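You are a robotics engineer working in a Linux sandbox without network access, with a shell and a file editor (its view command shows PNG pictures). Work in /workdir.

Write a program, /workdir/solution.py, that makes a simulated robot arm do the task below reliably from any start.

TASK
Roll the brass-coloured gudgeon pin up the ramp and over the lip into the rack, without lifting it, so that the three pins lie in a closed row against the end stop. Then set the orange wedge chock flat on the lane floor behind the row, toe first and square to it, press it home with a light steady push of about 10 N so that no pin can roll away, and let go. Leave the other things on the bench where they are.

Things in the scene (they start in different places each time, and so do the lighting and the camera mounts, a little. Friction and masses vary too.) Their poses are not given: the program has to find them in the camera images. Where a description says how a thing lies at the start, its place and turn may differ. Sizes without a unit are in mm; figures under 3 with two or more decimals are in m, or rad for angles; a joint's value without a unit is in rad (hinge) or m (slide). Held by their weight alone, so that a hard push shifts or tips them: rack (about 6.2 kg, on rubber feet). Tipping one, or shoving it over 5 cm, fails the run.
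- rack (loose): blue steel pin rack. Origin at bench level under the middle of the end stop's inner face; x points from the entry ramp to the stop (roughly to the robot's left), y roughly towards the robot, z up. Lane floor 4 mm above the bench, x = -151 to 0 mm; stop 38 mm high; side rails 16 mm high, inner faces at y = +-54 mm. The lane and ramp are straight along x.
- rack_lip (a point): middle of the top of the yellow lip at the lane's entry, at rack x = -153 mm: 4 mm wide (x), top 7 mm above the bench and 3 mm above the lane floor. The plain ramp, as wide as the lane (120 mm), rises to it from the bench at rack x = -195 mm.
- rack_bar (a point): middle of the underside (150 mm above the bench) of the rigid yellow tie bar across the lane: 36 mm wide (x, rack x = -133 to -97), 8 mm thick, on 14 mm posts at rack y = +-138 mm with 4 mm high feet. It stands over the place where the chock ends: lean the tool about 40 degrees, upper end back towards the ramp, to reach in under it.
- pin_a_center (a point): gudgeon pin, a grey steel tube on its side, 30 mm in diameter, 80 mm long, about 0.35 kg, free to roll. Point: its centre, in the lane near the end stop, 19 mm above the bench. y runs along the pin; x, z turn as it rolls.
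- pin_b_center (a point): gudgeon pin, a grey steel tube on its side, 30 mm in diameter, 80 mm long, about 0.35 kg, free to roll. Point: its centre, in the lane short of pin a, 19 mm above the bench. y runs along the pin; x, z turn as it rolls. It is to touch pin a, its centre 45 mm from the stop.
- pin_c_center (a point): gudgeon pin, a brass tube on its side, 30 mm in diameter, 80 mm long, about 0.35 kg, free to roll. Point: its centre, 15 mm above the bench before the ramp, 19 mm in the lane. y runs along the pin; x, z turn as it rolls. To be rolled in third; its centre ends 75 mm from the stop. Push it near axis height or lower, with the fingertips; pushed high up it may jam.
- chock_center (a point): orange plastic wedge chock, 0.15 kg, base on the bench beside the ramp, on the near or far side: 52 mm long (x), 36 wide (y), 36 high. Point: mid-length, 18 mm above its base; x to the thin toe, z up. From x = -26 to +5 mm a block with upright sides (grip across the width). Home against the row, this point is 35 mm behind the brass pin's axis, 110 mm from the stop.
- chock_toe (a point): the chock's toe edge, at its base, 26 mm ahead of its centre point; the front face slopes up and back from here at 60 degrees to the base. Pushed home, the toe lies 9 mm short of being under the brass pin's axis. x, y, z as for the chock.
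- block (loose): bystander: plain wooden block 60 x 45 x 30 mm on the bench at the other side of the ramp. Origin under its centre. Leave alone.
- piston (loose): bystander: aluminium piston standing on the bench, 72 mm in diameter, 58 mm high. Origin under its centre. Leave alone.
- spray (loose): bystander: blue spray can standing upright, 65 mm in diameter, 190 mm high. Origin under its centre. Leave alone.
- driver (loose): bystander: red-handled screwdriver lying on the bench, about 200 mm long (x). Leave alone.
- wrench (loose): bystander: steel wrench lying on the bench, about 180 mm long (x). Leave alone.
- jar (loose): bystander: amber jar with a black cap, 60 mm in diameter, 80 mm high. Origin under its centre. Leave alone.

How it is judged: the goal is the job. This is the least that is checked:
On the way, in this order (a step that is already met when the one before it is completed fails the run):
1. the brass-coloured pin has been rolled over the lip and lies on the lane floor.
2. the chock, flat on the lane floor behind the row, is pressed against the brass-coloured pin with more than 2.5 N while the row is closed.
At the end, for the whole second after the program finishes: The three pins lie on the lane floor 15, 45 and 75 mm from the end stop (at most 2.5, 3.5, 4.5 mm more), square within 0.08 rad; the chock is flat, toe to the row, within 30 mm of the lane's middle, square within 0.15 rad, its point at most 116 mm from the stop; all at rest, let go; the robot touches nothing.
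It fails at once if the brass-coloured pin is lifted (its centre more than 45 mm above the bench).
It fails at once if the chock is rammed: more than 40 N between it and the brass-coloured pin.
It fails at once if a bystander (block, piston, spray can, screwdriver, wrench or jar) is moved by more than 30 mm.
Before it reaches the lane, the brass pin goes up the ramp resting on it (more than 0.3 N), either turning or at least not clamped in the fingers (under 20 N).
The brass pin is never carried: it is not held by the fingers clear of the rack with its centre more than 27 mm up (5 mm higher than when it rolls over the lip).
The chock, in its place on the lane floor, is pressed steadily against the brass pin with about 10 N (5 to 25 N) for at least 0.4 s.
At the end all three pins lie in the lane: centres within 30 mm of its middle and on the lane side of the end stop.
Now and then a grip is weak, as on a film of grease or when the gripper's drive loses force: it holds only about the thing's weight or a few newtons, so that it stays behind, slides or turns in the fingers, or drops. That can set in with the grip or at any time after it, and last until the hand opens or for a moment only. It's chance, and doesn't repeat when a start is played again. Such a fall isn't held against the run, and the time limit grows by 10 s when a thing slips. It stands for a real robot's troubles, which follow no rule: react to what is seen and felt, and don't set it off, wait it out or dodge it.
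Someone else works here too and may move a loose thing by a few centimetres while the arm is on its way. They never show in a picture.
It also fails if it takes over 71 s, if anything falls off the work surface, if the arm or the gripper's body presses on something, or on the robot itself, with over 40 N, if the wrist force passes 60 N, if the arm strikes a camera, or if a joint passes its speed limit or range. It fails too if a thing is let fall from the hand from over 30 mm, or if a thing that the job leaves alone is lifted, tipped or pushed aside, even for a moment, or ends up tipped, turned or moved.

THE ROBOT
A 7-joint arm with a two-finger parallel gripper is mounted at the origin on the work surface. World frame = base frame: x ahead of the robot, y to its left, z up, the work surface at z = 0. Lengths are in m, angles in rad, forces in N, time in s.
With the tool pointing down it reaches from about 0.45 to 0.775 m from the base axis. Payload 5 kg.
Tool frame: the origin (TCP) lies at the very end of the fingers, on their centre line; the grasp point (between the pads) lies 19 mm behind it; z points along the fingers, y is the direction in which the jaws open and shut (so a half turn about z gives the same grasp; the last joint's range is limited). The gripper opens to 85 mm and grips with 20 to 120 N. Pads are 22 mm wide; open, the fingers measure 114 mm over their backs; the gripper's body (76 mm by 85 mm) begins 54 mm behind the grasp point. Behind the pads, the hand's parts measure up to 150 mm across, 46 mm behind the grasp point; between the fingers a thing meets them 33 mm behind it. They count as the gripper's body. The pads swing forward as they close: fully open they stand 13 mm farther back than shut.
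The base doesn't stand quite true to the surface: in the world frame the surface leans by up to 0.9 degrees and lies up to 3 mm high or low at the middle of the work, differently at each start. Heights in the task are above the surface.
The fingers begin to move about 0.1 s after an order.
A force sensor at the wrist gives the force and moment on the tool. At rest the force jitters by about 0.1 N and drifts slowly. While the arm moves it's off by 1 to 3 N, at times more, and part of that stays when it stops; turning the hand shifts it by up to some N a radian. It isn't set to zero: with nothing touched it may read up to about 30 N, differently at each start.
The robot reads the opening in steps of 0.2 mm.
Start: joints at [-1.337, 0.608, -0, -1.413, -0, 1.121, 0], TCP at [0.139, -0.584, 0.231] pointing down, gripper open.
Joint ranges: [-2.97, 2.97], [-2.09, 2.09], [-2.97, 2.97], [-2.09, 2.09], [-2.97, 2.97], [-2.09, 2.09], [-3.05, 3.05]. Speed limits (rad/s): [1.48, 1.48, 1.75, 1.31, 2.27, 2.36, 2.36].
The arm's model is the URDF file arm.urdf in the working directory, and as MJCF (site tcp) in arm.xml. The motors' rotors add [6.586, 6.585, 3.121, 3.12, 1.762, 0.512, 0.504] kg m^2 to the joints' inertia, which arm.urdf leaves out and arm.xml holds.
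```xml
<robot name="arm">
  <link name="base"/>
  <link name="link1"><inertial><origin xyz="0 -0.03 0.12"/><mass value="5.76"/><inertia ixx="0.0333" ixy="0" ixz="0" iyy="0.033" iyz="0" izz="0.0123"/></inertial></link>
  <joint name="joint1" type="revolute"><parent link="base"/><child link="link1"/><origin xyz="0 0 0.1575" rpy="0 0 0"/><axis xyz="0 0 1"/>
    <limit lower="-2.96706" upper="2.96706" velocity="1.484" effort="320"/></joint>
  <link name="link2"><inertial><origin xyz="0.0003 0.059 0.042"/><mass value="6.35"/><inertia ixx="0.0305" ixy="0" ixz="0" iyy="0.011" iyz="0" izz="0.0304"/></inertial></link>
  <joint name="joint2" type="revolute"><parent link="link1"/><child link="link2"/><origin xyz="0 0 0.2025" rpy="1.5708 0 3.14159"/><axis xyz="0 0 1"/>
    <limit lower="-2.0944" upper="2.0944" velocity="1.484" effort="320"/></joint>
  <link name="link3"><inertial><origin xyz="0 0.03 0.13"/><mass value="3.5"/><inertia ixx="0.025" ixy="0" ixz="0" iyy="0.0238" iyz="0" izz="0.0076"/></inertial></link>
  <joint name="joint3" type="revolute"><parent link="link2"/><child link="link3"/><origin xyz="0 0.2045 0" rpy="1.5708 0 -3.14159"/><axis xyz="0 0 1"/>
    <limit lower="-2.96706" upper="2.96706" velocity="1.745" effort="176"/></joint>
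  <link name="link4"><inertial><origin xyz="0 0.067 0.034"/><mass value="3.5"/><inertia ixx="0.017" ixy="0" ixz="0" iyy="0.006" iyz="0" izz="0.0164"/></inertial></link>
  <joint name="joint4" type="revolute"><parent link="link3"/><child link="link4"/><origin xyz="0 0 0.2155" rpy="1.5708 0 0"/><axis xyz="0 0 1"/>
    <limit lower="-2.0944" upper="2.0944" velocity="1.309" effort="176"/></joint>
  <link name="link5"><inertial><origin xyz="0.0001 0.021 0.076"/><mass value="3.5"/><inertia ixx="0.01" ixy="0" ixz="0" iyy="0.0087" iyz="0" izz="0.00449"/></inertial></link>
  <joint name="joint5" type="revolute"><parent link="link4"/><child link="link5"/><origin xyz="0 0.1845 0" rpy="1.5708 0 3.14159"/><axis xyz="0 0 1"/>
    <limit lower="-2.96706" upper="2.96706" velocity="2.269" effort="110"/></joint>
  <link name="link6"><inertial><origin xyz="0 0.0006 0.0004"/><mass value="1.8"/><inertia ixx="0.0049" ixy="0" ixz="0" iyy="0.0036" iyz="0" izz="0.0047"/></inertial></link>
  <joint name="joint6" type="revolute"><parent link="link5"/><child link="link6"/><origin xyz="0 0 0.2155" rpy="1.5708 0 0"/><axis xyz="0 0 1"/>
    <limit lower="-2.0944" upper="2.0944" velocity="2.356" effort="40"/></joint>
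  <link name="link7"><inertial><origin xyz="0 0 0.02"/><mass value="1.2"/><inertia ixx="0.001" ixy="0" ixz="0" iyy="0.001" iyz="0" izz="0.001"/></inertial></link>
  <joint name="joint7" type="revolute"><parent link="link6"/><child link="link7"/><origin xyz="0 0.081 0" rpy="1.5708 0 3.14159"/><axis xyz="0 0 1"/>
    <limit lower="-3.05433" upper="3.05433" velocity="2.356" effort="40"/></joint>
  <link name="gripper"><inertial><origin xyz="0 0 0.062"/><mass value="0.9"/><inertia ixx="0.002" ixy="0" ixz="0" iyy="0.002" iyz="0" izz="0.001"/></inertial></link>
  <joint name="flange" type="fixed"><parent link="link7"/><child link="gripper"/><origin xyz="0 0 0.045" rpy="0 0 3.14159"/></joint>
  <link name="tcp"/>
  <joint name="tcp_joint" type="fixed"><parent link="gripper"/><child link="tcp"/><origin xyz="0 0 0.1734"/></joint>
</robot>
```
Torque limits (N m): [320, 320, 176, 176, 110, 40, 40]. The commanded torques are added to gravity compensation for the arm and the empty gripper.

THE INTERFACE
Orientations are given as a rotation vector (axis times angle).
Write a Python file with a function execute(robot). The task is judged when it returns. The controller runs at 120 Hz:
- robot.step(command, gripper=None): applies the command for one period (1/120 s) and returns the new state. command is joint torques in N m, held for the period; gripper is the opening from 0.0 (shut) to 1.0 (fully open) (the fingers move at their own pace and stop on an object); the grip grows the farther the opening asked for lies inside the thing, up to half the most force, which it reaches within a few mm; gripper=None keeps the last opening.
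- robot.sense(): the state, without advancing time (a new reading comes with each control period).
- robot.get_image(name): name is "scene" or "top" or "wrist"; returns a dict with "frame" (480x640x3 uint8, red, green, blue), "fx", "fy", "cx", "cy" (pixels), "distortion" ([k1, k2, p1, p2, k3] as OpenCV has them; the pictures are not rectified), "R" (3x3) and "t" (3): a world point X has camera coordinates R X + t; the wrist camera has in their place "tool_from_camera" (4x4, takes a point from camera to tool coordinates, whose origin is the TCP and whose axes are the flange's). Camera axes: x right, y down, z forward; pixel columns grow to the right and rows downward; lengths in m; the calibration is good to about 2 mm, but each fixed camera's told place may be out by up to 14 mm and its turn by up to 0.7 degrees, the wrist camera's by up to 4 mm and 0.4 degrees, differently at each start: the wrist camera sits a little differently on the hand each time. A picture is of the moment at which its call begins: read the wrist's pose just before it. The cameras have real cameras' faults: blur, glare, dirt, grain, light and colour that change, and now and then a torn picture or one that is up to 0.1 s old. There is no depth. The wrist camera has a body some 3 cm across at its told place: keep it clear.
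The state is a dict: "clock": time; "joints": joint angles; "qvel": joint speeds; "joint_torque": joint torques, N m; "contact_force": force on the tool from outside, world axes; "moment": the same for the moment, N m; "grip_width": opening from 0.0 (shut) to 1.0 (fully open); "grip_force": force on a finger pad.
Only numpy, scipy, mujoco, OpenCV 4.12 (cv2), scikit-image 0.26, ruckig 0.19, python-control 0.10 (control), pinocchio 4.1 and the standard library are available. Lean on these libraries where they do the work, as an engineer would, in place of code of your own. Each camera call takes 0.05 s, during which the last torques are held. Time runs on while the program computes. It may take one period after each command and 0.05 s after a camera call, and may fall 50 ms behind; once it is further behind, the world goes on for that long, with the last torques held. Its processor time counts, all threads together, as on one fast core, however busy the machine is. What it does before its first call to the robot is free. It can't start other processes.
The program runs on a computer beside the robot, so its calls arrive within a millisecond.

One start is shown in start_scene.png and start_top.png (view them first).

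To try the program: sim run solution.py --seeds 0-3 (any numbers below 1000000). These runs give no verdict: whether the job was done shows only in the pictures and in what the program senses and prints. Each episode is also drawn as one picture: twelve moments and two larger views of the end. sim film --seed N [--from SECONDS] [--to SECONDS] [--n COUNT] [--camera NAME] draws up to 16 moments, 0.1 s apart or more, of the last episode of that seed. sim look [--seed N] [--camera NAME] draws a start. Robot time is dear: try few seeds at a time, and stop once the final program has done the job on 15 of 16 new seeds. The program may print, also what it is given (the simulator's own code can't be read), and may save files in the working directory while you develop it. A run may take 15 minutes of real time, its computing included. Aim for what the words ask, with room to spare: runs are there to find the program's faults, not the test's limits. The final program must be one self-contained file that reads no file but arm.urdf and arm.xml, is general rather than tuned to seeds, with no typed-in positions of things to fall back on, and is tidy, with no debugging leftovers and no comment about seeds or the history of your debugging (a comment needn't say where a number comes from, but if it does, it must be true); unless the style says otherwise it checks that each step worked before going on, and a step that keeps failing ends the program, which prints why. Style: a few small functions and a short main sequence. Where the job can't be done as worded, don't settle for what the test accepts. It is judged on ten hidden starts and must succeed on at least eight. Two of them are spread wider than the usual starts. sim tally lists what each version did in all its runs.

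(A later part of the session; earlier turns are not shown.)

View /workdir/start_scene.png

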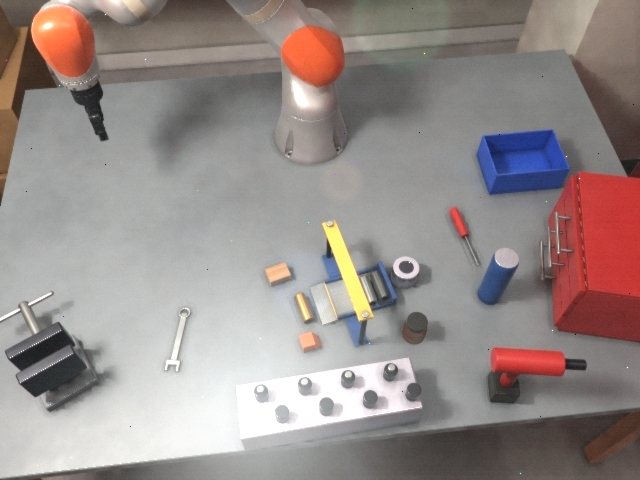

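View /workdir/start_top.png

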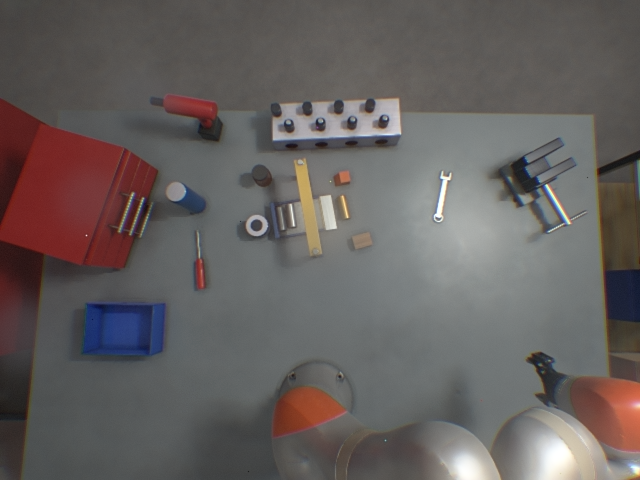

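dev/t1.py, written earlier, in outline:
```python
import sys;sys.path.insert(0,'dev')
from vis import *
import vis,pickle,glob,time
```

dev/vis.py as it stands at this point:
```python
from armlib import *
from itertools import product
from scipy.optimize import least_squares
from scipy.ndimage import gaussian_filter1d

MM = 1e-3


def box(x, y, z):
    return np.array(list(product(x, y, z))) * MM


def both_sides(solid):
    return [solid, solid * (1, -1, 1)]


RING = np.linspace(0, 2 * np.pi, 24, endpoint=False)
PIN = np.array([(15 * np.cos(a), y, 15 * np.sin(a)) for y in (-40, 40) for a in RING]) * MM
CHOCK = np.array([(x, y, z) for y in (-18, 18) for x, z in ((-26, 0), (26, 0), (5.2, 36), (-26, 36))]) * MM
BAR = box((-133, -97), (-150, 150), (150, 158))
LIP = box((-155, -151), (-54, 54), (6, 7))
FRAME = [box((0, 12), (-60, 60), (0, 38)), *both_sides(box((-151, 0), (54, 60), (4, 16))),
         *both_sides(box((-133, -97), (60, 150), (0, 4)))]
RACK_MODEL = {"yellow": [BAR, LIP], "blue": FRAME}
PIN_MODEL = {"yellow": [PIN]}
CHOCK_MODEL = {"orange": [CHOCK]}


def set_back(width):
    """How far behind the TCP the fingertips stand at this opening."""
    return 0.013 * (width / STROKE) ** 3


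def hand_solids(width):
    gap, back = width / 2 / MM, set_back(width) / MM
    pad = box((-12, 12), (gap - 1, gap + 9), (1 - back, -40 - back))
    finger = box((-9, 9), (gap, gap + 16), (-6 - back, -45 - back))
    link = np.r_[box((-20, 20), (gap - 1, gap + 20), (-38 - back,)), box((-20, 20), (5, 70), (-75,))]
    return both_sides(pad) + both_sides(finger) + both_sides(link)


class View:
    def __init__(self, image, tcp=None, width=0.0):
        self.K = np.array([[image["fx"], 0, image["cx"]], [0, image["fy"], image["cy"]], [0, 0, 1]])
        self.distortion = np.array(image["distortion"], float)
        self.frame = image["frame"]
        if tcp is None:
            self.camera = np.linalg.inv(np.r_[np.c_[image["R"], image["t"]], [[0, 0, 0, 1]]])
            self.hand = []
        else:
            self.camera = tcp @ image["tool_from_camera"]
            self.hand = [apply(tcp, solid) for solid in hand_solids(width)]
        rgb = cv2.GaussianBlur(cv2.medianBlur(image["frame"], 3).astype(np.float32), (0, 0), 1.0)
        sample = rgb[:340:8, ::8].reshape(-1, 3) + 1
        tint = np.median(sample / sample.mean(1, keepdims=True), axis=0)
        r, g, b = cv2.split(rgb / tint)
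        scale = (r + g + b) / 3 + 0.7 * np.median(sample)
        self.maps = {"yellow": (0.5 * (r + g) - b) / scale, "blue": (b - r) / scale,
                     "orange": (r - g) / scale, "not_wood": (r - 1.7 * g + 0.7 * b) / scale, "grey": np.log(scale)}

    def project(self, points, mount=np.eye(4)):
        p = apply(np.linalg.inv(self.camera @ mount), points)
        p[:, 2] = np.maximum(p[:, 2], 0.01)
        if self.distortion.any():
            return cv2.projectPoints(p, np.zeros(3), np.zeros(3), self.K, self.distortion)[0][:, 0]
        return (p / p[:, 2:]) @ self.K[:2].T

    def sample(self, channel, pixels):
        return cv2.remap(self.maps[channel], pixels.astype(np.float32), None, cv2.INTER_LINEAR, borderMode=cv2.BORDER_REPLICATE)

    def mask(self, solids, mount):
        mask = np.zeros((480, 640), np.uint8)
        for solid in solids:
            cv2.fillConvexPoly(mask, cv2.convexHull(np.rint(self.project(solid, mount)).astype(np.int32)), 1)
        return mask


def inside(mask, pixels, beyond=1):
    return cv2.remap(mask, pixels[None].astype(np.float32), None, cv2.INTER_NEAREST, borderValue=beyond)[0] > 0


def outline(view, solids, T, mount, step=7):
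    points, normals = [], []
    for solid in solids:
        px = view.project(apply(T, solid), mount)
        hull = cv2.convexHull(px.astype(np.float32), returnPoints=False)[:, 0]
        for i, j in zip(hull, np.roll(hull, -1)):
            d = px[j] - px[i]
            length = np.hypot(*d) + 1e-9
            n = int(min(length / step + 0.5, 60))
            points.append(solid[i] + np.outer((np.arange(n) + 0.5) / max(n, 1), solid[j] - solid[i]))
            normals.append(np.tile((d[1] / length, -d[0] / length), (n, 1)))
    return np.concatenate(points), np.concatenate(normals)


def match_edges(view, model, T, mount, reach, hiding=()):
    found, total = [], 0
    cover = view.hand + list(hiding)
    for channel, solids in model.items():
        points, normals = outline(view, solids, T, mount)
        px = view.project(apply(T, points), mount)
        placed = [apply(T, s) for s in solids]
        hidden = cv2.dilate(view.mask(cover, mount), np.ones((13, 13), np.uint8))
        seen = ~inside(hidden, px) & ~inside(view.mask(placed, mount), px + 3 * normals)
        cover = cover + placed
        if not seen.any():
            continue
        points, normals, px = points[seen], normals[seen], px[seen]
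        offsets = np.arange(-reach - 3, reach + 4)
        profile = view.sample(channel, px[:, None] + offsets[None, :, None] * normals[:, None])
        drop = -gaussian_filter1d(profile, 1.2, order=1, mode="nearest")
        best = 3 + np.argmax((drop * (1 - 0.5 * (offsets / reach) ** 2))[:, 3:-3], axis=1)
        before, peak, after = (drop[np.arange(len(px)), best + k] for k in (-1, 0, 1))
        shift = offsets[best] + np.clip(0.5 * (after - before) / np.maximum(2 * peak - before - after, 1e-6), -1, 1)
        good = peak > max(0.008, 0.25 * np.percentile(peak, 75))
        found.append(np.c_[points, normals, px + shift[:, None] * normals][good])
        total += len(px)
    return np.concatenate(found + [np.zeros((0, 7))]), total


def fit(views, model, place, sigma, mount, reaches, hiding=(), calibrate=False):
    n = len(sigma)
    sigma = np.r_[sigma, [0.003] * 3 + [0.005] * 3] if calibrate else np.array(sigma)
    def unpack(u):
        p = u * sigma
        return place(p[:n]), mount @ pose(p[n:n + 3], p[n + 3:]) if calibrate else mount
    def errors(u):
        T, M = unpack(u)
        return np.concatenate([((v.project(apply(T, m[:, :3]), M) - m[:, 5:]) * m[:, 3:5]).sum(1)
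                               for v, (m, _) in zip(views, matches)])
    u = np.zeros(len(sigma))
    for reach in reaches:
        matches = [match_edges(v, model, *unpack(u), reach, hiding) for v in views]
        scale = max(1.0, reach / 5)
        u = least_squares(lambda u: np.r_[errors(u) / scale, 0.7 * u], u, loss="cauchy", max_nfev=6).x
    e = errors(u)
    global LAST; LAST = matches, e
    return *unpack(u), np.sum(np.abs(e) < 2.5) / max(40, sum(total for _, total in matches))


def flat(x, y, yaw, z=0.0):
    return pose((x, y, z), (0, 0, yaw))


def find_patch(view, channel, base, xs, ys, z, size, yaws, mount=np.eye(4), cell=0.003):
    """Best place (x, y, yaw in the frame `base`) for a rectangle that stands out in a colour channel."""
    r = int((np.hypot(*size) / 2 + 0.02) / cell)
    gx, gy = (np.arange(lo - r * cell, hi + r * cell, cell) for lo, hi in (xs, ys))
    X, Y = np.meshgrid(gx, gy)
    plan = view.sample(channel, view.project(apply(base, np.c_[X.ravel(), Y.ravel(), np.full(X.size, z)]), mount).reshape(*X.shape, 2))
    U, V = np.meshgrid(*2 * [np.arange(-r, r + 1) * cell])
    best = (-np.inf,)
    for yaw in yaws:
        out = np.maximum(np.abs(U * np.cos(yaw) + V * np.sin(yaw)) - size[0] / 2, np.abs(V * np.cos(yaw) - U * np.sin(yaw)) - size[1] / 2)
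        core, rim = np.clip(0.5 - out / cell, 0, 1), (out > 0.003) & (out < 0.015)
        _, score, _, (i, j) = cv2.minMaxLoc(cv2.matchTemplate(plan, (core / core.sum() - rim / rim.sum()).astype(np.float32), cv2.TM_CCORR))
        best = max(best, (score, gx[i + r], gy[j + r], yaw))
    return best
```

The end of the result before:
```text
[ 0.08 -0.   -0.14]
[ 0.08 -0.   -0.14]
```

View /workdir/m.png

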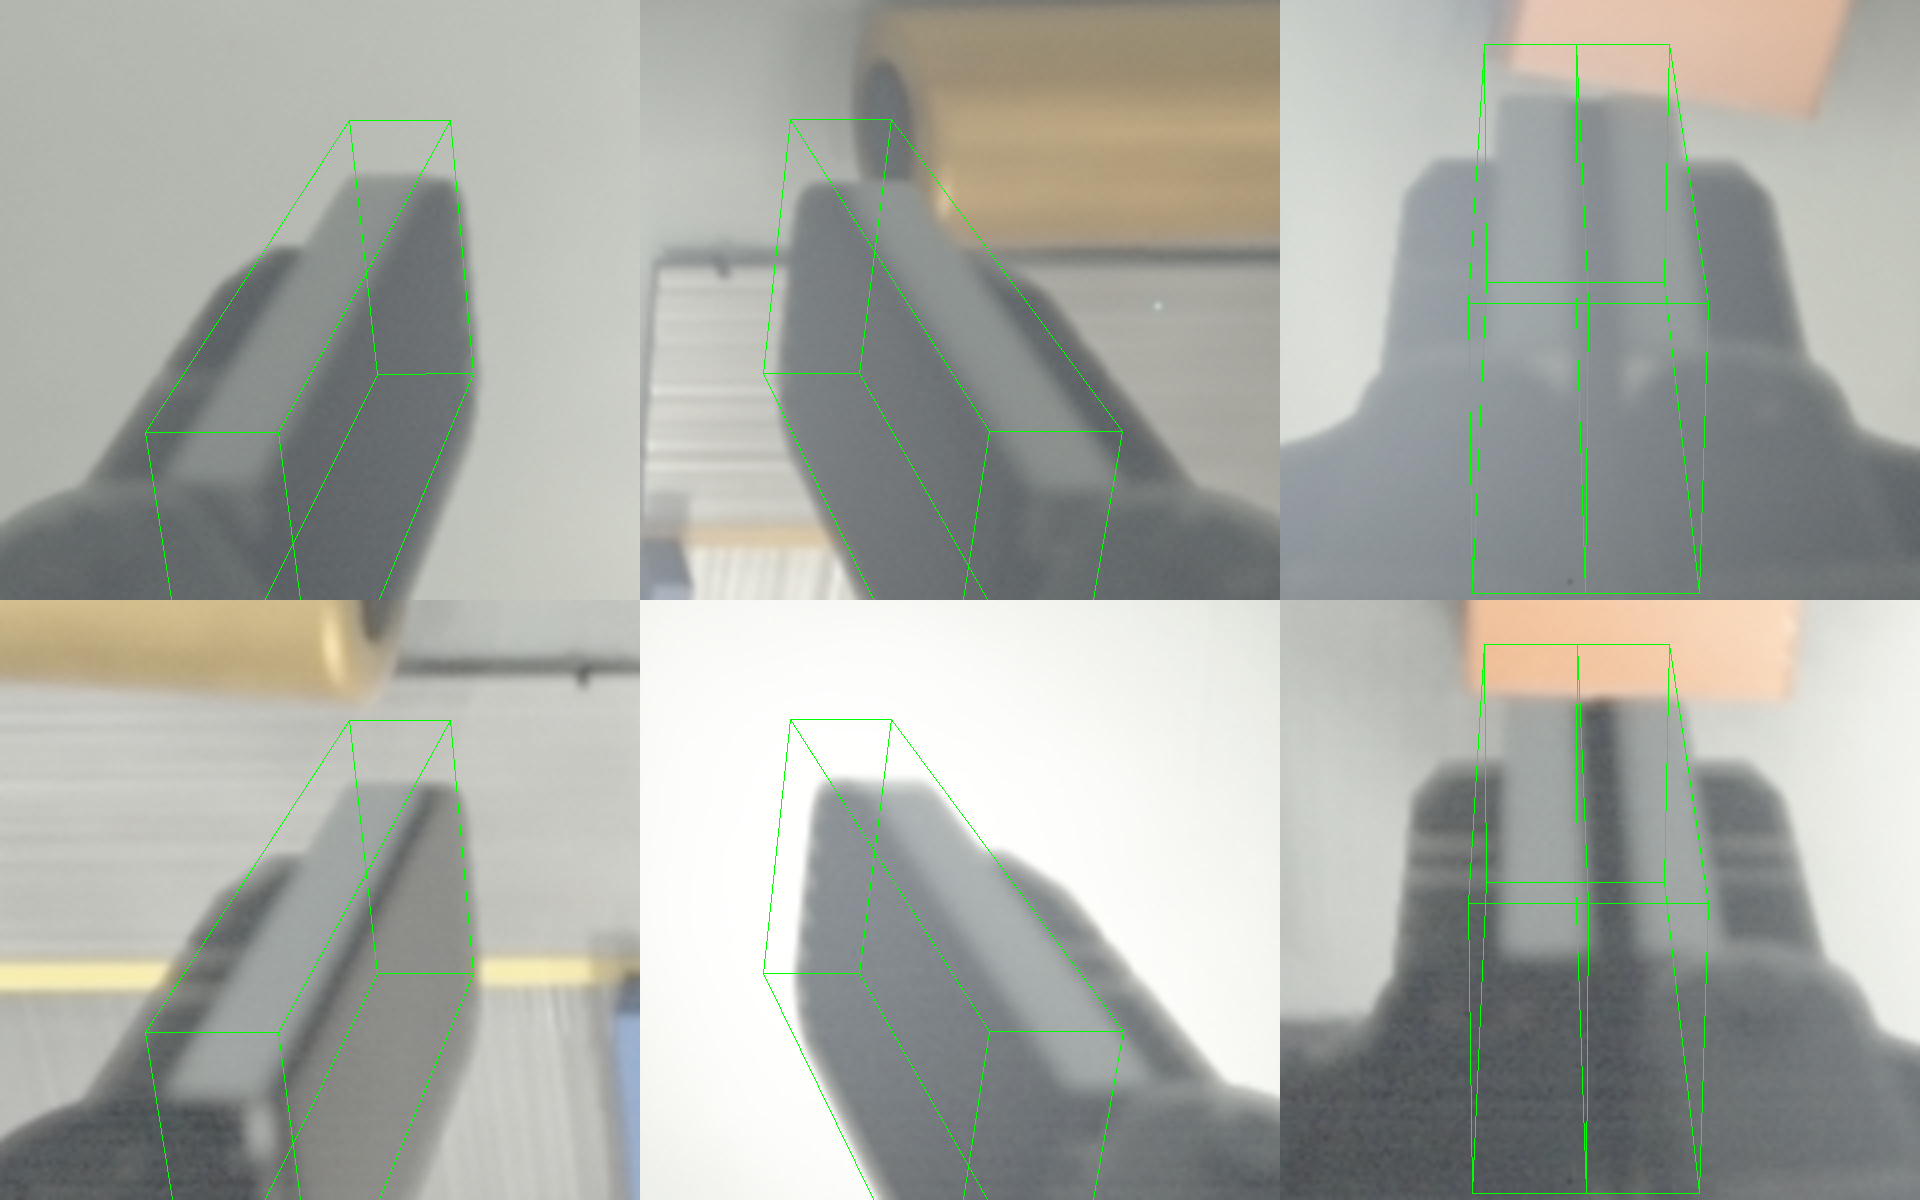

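```bash
cd /workdir; cat > dev/p2.py <<'E'
import sys; sys.path.insert(0,'/workdir/dev')
from vis import *
import pickle,time
def execute(robot):
    a=Arm(robot);a.wait(.1);D=[]
    def snap(n):
        a.wait(.15);T=a.tcp;im=robot.get_image(n);im['tcp']=T;im['name']=n;im['w']=a.state['grip_width']*.085;D.append(im);a.state=robot.sense();a.wait(.02);return im
    top=View(snap('top'));snap('scene')
    s,x,y,yaw=find_patch(top,'yellow',np.eye(4),(.35,.8),(-.35,.35),.158,(.036,.3),np.radians(np.arange(45,136,3)),cell=.005)
    rack=flat(x,y,yaw)@pose((.115,0,0));print(x,y,yaw);a.state=robot.sense();a.wait(.1)
    g=a.ik(rack@tool(-.12,0,.24,0,-1.1),np.array([0,.6,0,-1.4,0,1.1,2]))
    a.run([a.q,g],1);snap('wrist')
    for T in (tool(-.12,0,.24,0,1.1),tool(-.14,0,.23,0,0),tool(-.21,0,.19,.2,0),tool(-.20,0.03,.09,.35,-.6),tool(-.19,0,.07,.45),tool(-.20,0,.065,.7)):
        try:a.move(rack@T,.4);snap('wrist')
        except Failure as e:print(e)
    a.opening=45/85
    a.move(rack@tool(-.27,0,.06,.45));a.move(rack@tool(-.27,0,.018,.45));snap('wrist');a.zero=a.raw_force.copy()
    z=.018
    while a.force[2]<4 and z>-.01:
        z-=.01*DT;a.tick(a.ik(rack@tool(-.27,0,z,.45),a.q))
    D[-1]['touch']=a.tcp;print(z,a.state['grip_width']*85)
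    a.move(rack@tool(-.27,0,.03,.45))
    pickle.dump((D,rack,np.array(a.log)),open('data/p2_%.3f_%.3f.pkl'%tuple(rack[:2,3]),'wb'))
E
sim run dev/p2.py --seeds 10,14,72,123; ls data
```

```text
seed 10: ran (15.69 s)
  peaks (forces smoothed over 0.04 s; joint_speed as a share of its limit): {'wrist_N': 5.03, 'joint_speed': 0.75}
  printed:
    0.5550000000000003 4.440892098500626e-16 1.5184364492350666
    0.001666666666666663 44.94250585480093
seed 14: ran (14.51 s)
  peaks (forces smoothed over 0.04 s; joint_speed as a share of its limit): {'wrist_N': 5.75, 'joint_speed': 0.75}
  printed:
    0.5350000000000003 -0.11999999999999966 1.8849555921538759
    0.003249999999999995 44.94250585480093
seed 72: ran (15.36 s)
  peaks (forces smoothed over 0.04 s; joint_speed as a share of its limit): {'wrist_N': 5.28, 'joint_speed': 0.75}
  printed:
    0.5850000000000003 -0.06999999999999962 1.5184364492350666
    0.0014999999999999966 44.94250585480093
seed 123: ran (14.88 s)
  peaks (forces smoothed over 0.04 s; joint_speed as a share of its limit): {'wrist_N': 5.37, 'joint_speed': 0.75}
  printed:
    0.5100000000000002 -0.19499999999999973 1.5707963267948966
    0.0015833333333333298 44.94250585480093
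seed 10 drawn, picture: /workdir/pics/film_10_10.png
seed 14 drawn, picture: /workdir/pics/film_10_14.png
seed 72 drawn, picture: /workdir/pics/film_10_72.png
seed 123 drawn, picture: /workdir/pics/film_10_123.png
4 run
p0_1799219865079.pkl
p0_1799219865200.pkl
p1_0.539_0.137.pkl
p1_0.548_0.167.pkl
p1_0.611_-0.009.pkl
p2_0.499_-0.011.pkl
p2_0.510_-0.080.pkl
p2_0.561_0.115.pkl
p2_0.591_0.045.pkl
scene
top
```

```bash
cd /workdir; python - <<'E'
import re
s=open('dev/vis.py').read()
a=s.index("    pad = box((-12");b=s.index("    return both_sides(pad)")
s=s[:a]+'''    pad = box((-11, 11), (gap, gap + 8), (-back, -38 - back))
    finger = box((-7, 7), (gap, gap + 15), (-6 - back, -45 - back))
    link = np.r_[box((-11, 11), (gap, gap + 18), (-36 - back,)), box((-16, 16), (gap + 5, gap + 45), (-65 - back,))]
'''+s[b:]
s=s.replace("(60, 150)","(60, 147)").replace("(-150, 150)","(-148, 148)")
open('dev/vis.py','w').write(s)
E
cat > dev/t3.py <<'E'
import sys;sys.path.insert(0,'dev')
from t1 import *
for k,f in enumerate(sorted(glob.glob('data/p2*'))):
    D,r0,L=pickle.load(open(f,'rb'));print(f,D[2]['tool_from_camera'][:3,3]*1e3)
    V=[View(d,d['tcp'],d['w']) for d in D[2:]]
    r1,M,q=fit(V[:1],RACK_MODEL,lambda p:r0@flat(*p),[.03,.03,.1],np.eye(4),(40,20,8));print(q)
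    tip=apply(D[-1]['touch'],[.011,0,-set_back(.045)])
    for sel in ([0,1,2],[0,1,5],[0,2,4],[0,1,3,5],[0,1,2,3,4,5]):
        W=[V[i] for i in sel]
        T,M,q=fit(W,RACK_MODEL,lambda p:r1@pose(p[:3],p[3:]),[.01,.01,.003,.01,.01,.05],np.eye(4),(24,12,6,4,4),calibrate=True)
        print(sel,'%.2f'%q,T[:3,3]*1e3,np.degrees(T[2,:2]),M[:3,3]*1e3,np.degrees(rotvec(M[:3,:3])),'%.2f'%np.median(abs(vis.LAST[1])),'touch',apply(np.linalg.inv(T),tip)[2]*1e3)
    ims=[]
    for i,v in enumerate(V):
        im=(255*(v.frame[...,::-1]/255)**.7).astype(np.uint8).copy();draw(im,v,[BAR,LIP]+FRAME,T,M,(0,255,0));draw(im,v,v.hand,np.eye(4),M,(255,0,255))
        if i<6:
          for p in vis.LAST[0][i][0][:,5:]:cv2.circle(im,tuple(np.rint(p).astype(int)),1,(0,0,255),-1)
        ims.append(im)
    ims+=[ims[0]*0]*3
    cv2.imwrite(f'm{k}.png',np.vstack([np.hstack(ims[i:i+3]) for i in (0,3,6)]))
E
OMP_NUM_THREADS=1 python dev/t3.py
```

View /workdir/m2.png

View /workdir/m0.png

```text
data/p2_0.499_-0.011.pkl [  79.13   -3.1  -143.78]
0.5
[0, 1, 2] 0.90 [503.26 -24.8    1.44] [-1.23 -0.3 ] [-1.36 -1.24  1.05] [0.1  0.15 0.02] 0.35 touch -6.9745525207570065
[0, 1, 5] 0.85 [502.36 -25.04  -2.41] [-0.99 -0.24] [-2.05 -6.17  4.28] [-0.46  0.3  -0.45] 0.39 touch -1.9981007426018083
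[0, 2, 4] 0.88 [503.88 -24.32   0.1 ] [-1.08 -0.1 ] [-1.2  -3.02  1.8 ] [-0.16  0.1   0.27] 0.37 touch -4.9524560797651045
[0, 1, 3, 5] 0.84 [502.61 -24.88  -0.63] [-1.1  -0.22] [-1.84 -3.57  2.15] [-0.17  0.25 -0.3 ] 0.44 touch -4.281549908436276
[0, 1, 2, 3, 4, 5] 0.85 [503.14 -24.68   0.25] [-1.15 -0.09] [-1.56 -2.52  1.24] [-0.07  0.19 -0.02] 0.43 touch -5.4310313575898155
data/p2_0.510_-0.080.pkl [  79.13   -3.09 -143.78]
0.6476868327402135
[0, 1, 2] 0.89 [503.27 -91.49   3.67] [-0.45  0.31] [ 0.16 -2.21  2.02] [-0.21  0.07 -0.19] 0.33 touch -7.109333469672259
[0, 1, 5] 0.84 [502.85 -91.47  -0.61] [-0.28  0.24] [-0.05 -6.04  5.5 ] [-0.59  0.12 -0.44] 0.46 touch -2.0574926864430987
[0, 2, 4] 0.89 [504.85 -91.02   0.62] [-0.2   0.45] [ 0.67 -4.93  4.86] [-0.53 -0.06  0.46] 0.47 touch -2.863641046111791
[0, 1, 3, 5] 0.85 [503.46 -91.32   1.38] [-0.39  0.38] [ 0.45 -3.25  3.06] [-0.28  0.01 -0.13] 0.53 touch -4.520401250365985
[0, 1, 2, 3, 4, 5] 0.86 [503.93 -91.29   1.1 ] [-0.37  0.44] [ 0.59 -3.75  3.42] [-0.34 -0.02  0.11] 0.55 touch -4.142618258944312
data/p2_0.561_0.115.pkl [  79.13   -3.1  -143.78]
0.71280276816609
[0, 1, 2] 0.92 [563.58 109.61   0.91] [-0.59  0.5 ] [ 2.34 -2.72  0.29] [0.03 0.12 0.39] 0.37 touch -5.066729290988437
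[0, 1, 5] 0.87 [563.31 109.69  -0.05] [-0.44  0.64] [ 2.13 -5.43  0.59] [-0.33  0.16  0.29] 0.48 touch -3.3693939871482277
[0, 2, 4] 0.90 [564.03 109.64   0.96] [-0.45  0.66] [ 2.31 -4.21 -0.36] [-0.21  0.09  0.51] 0.48 touch -4.469670949670825
[0, 1, 3, 5] 0.88 [563.23 109.8    0.81] [-0.46  0.66] [ 2.08 -4.13 -0.51] [-0.18  0.17  0.25] 0.53 touch -4.375160401187245
[0, 1, 2, 3, 4, 5] 0.88 [563.44 109.74   1.32] [-0.52  0.67] [ 2.12 -3.54 -1.11] [-0.13  0.16  0.35] 0.50 touch -5.128591009808131
data/p2_0.591_0.045.pkl [  79.13   -3.09 -143.78]
0.4634146341463415
[0, 1, 2] 0.90 [574.67  44.89   1.71] [-1.24  0.14] [-0.8   1.89  3.16] [-0.03  0.01 -0.14] 0.38 touch -9.263864671216455
[0, 1, 5] 0.83 [574.69  44.98  -3.13] [-1.    0.01] [-0.73 -3.2   7.09] [-0.55  0.   -0.15] 0.57 touch -3.3030037409876605
[0, 2, 4] 0.86 [577.06  45.44  -1.2 ] [-1.11  0.24] [ 0.5  -0.05  5.62] [-0.26 -0.27  0.7 ] 0.45 touch -5.719130615995175
[0, 1, 3, 5] 0.83 [575.07  45.21  -1.7 ] [-1.03  0.13] [-0.49 -1.33  5.11] [-0.36 -0.06  0.03] 0.59 touch -4.826850492461363
[0, 1, 2, 3, 4, 5] 0.84 [575.61  45.2   -0.97] [-1.1  0.2] [-0.31 -0.32  4.42] [-0.26 -0.1   0.26] 0.54 touch -5.908737073045582
```

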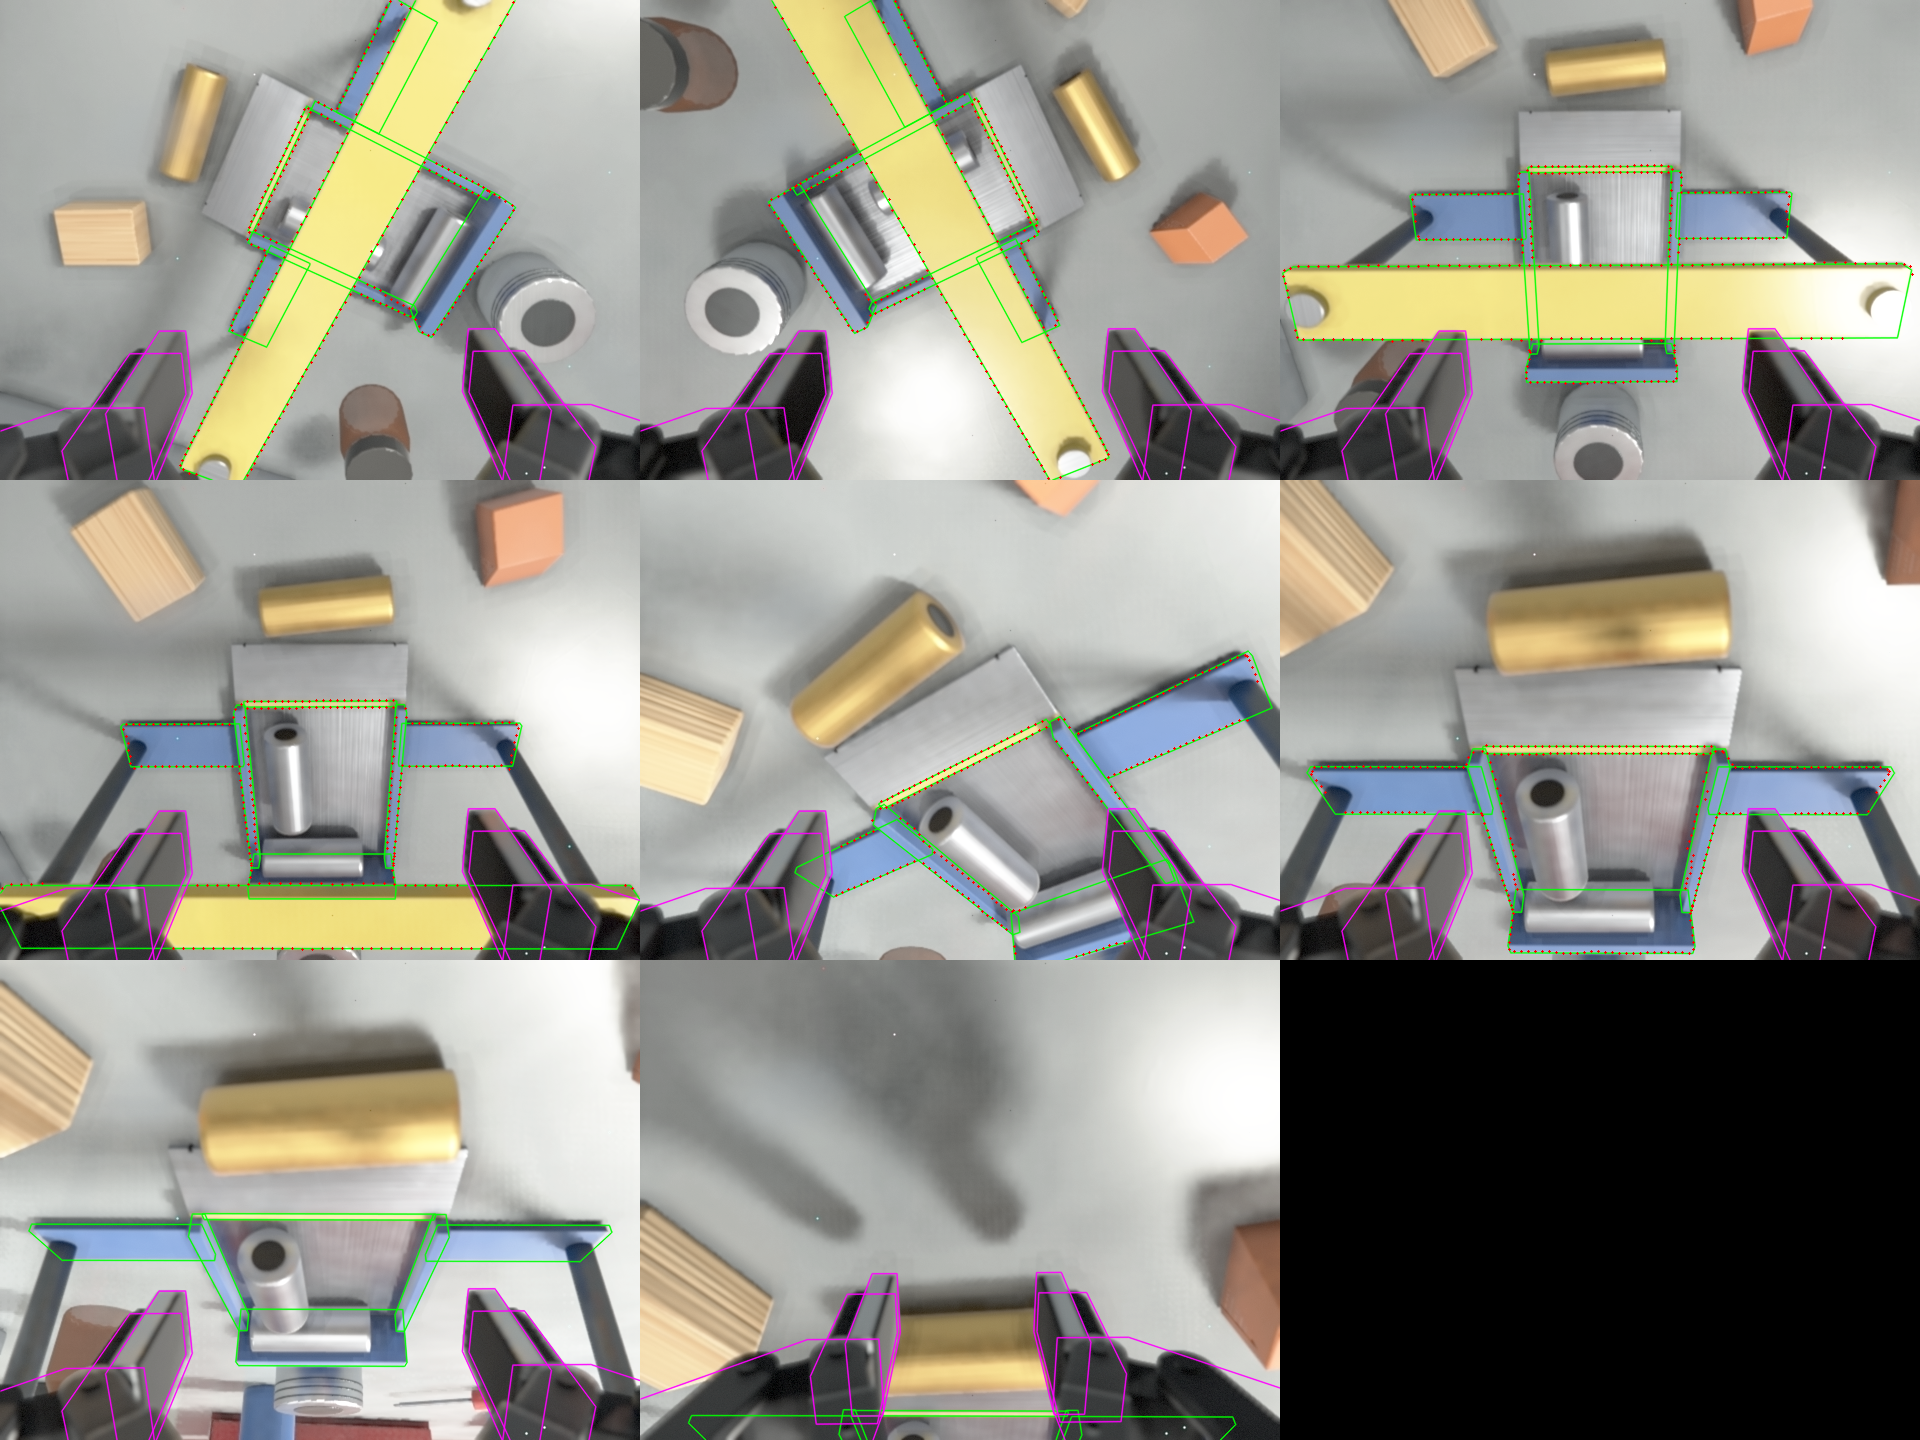

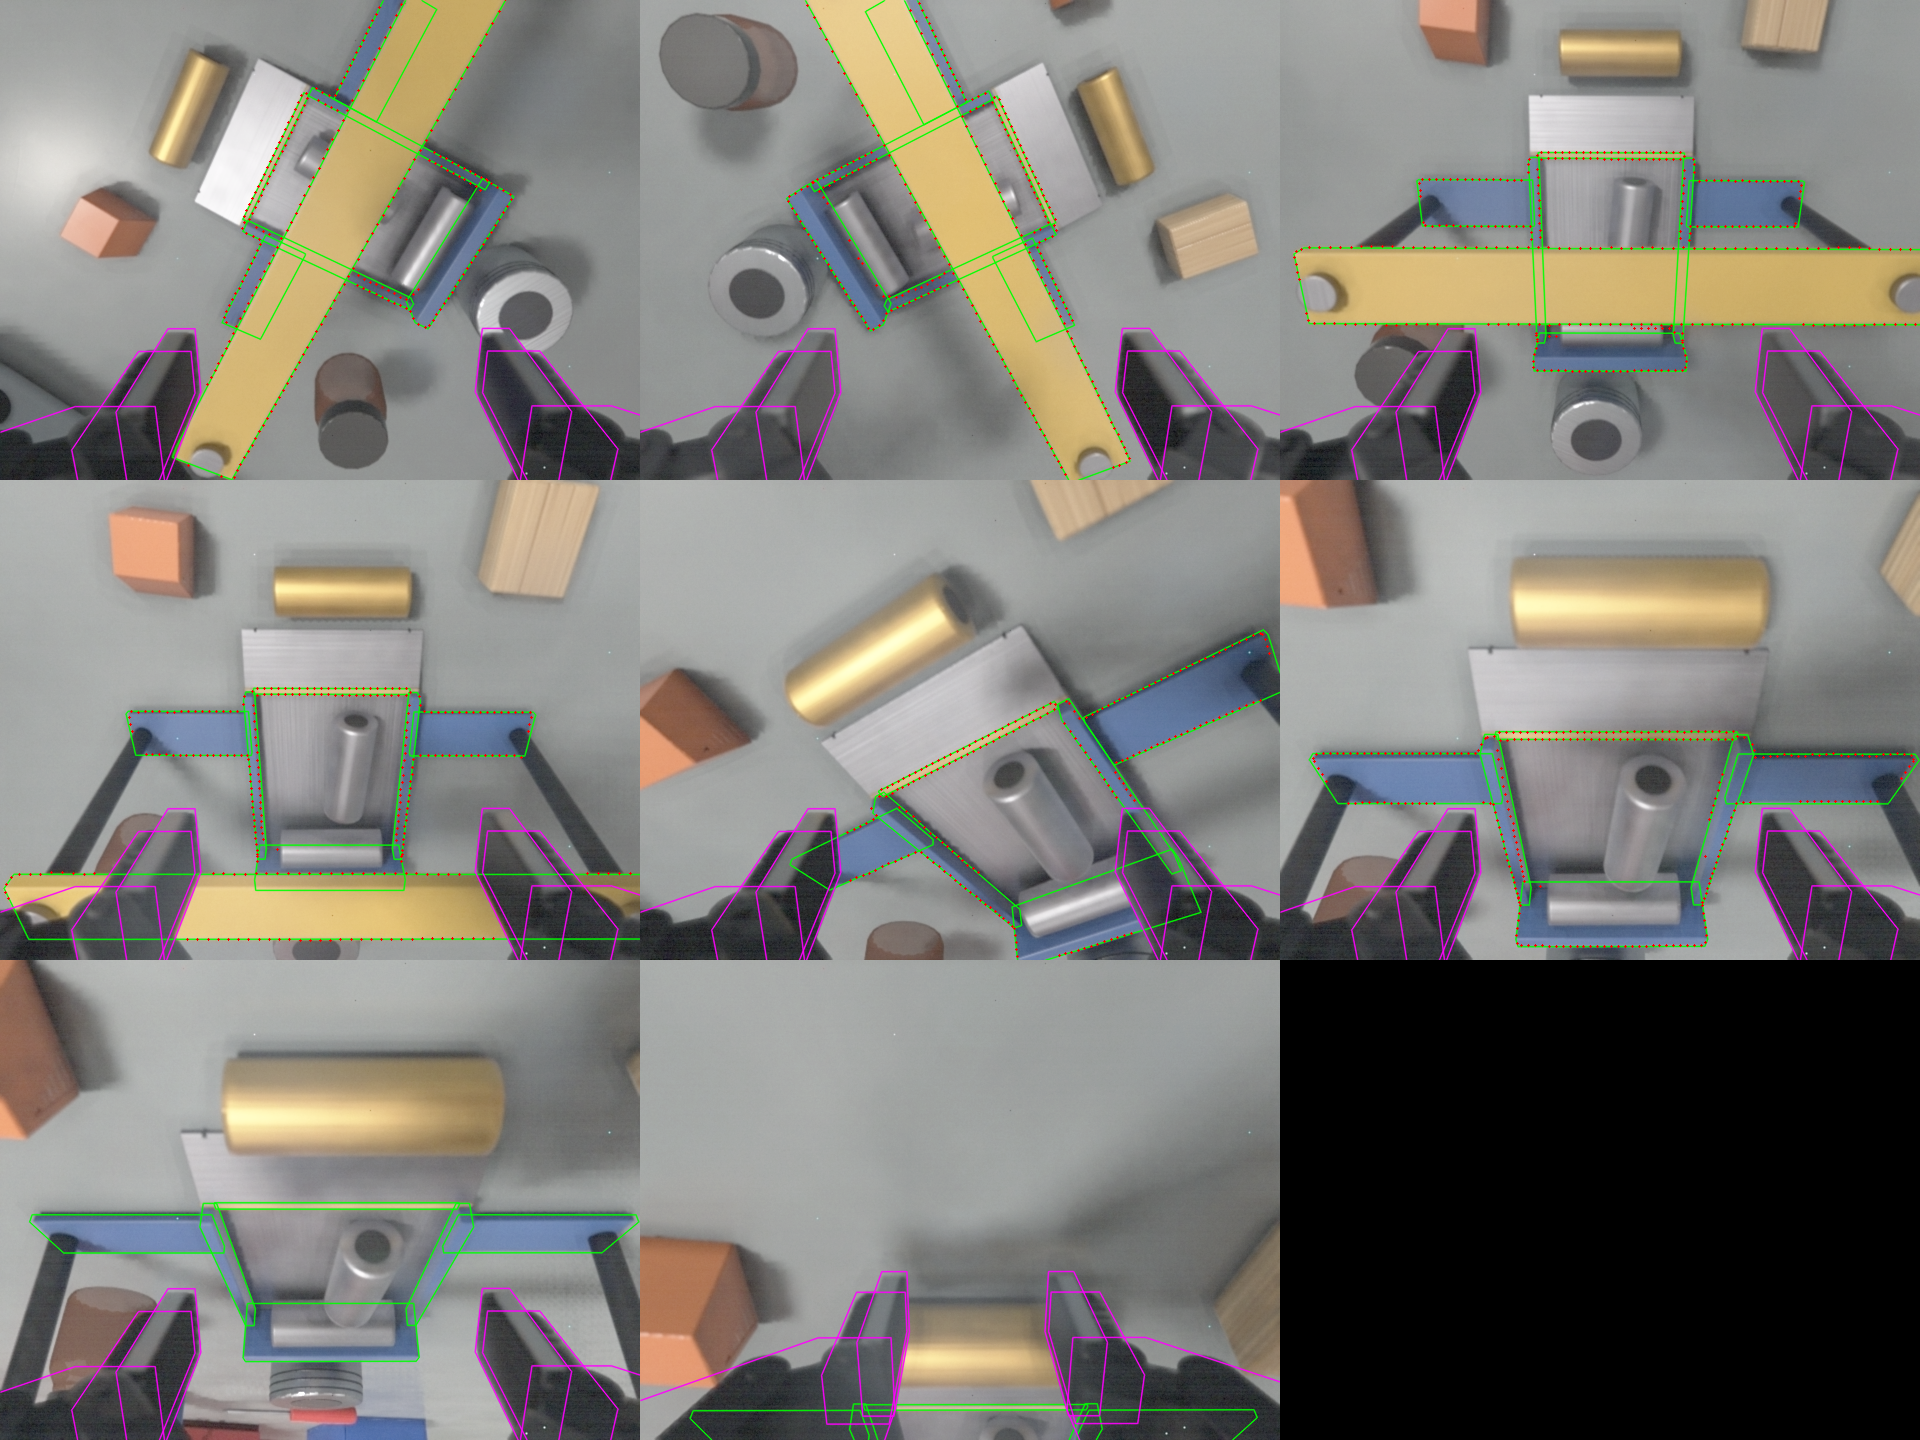

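```bash
cd /workdir; cat > dev/t4.py <<'E'
import sys;sys.path.insert(0,'dev')
from t1 import *
from collections import defaultdict
S=[]
res=defaultdict(list)
for k,f in enumerate(sorted(glob.glob('data/p2*'))):
    D,r0,L=pickle.load(open(f,'rb'))
    V=[View(d,d['tcp'],d['w']) for d in D[2:9]]
    r1,M,q=fit(V[:1],RACK_MODEL,lambda p:r0@flat(*p),[.03,.03,.1],np.eye(4),(40,20,8))
    T,M,q=fit(V,RACK_MODEL,lambda p:r1@pose(p[:3],p[3:]),[.01,.01,.003,.01,.01,.05],np.eye(4),(24,12,6,5,5),calibrate=True)
    S.append((V,[m for m,_ in vis.LAST[0]],T,M,apply(D[-1]['touch'],[.011,0,-set_back(.045)])))
# coordinates that may be freed: (axis,|value|,filter)
free=[('stopx',0,12,lambda P:P[:,0]>0.001),('stopy',1,60,lambda P:P[:,0]>=0),('raily',1,60,lambda P:(P[:,0]<0)),('footy',1,147,None),('bary',1,148,None),
('footx0',0,133,lambda P:P[:,2]<.01),('footx1',0,97,lambda P:P[:,2]<.01),('railx',0,151,lambda P:abs(P[:,1])>.0539)]
def run(intr,touchw):
  def res(u):
    g=u[:len(free)];fs,cx,cy,k1,to,bb,by=u[len(free):len(free)+7];out=[]
    for i,(V,Ms,T,M,tip) in enumerate(S):
        p=u[len(free)+7+12*i:][:12]*1e-3;T2=T@pose(p[:3],p[3:6]);M2=M@pose(p[6:9],p[9:])
        for v,m in zip(V,Ms):
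            P=m[:,:3].copy()
            for (n,ax,val,fl),d in zip(free,g):
                s=abs(abs(m[:,ax])-val*1e-3)<1e-7
                if fl:s&=fl(m)
                P[s,ax]+=np.sign(P[s,ax])*d*1e-3
            c=apply(np.linalg.inv(v.camera@M2)@T2,P);n=c[:,:2]/c[:,2:]
            n=n*(1+k1*.01*(n**2).sum(1))[:,None]
            px=n*v.K[0,0]*(1+fs*.01)+v.K[:2,2]+[cx,cy]
            yel=(m[:,2]>.1)
            out.append(((px-m[:,5:])*m[:,3:5]).sum(1)+np.where(yel,by,bb))
        out.append([touchw*(apply(np.linalg.inv(T2),tip)[2]*1e3-to)])
    out.append(np.array([fs,cx,cy,k1])*(0.01 if intr else 300));out.append([to*.01])
    return np.concatenate(out)
  r=least_squares(res,np.zeros(len(free)+7+48),loss='soft_l1',f_scale=.5,max_nfev=40);u=r.x
  print('cost',r.cost,{f[0]:round(f[2]+d,1) for f,d in zip(free,u)},'f cx cy k1 touch biasblue biasbar',u[len(free):len(free)+7])
  for i,(V,Ms,T,M,tip) in enumerate(S):
    p=u[len(free)+7+12*i:][:12]*1e-3;T2=T@pose(p[:3],p[3:6]);M2=M@pose(p[6:9],p[9:])
    print(T2[:3,3]*1e3,np.degrees(T2[2,:2]),M2[:3,3]*1e3,np.degrees(rotvec(M2[:3,:3])),'touch %.1f'%(apply(np.linalg.inv(T2),tip)[2]*1e3))
run(0,0);run(1,0)
E
OMP_NUM_THREADS=1 python dev/t4.py
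```

```text
cost 1895.5719354618332 {'stopx': np.float64(12.3), 'stopy': np.float64(59.5), 'raily': np.float64(60.0), 'footy': np.float64(145.0), 'bary': np.float64(148.5), 'footx0': np.float64(132.8), 'footx1': np.float64(97.6), 'railx': np.float64(151.5)} f cx cy k1 touch biasblue biasbar [ 0.    0.    0.   -0.   -0.    0.07  0.45]
[503.44 -24.65  -0.07] [-1.13 -0.24] [-1.35 -3.11  1.27] [-0.14  0.14  0.06] touch -5.0
[503.94 -91.42   1.4 ] [-0.42  0.4 ] [ 0.59 -3.55  2.55] [-0.32 -0.02  0.08] touch -4.7
[563.19 109.79   1.12] [-0.5   0.66] [ 1.99 -3.87 -1.27] [-0.17  0.18  0.26] touch -4.8
[575.78  45.15  -0.93] [-1.14  0.2 ] [-0.22 -0.39  3.97] [-0.27 -0.13  0.3 ] touch -6.1
cost 1757.8771332829651 {'stopx': np.float64(11.1), 'stopy': np.float64(59.3), 'raily': np.float64(59.5), 'footy': np.float64(144.1), 'bary': np.float64(148.3), 'footx0': np.float64(133.0), 'footx1': np.float64(98.2), 'railx': np.float64(151.4)} f cx cy k1 touch biasblue biasbar [ 1.25  0.63  8.17 -0.8   0.    0.07  0.36]
[503.28 -24.49  -0.11] [-1.05 -0.21] [-1.28 -2.43 -0.04] [-0.91  0.21  0.  ] touch -4.6
[504.01 -91.28   1.39] [-0.37  0.42] [ 0.64 -2.83  1.11] [-1.08  0.04  0.09] touch -4.4
[563.08 109.87   1.07] [-0.46  0.67] [ 2.02 -3.14 -2.52] [-0.94  0.25  0.23] touch -4.6
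[575.73  45.25  -1.  ] [-1.08  0.19] [-0.19  0.22  2.63] [-1.05 -0.06  0.24] touch -5.8
```

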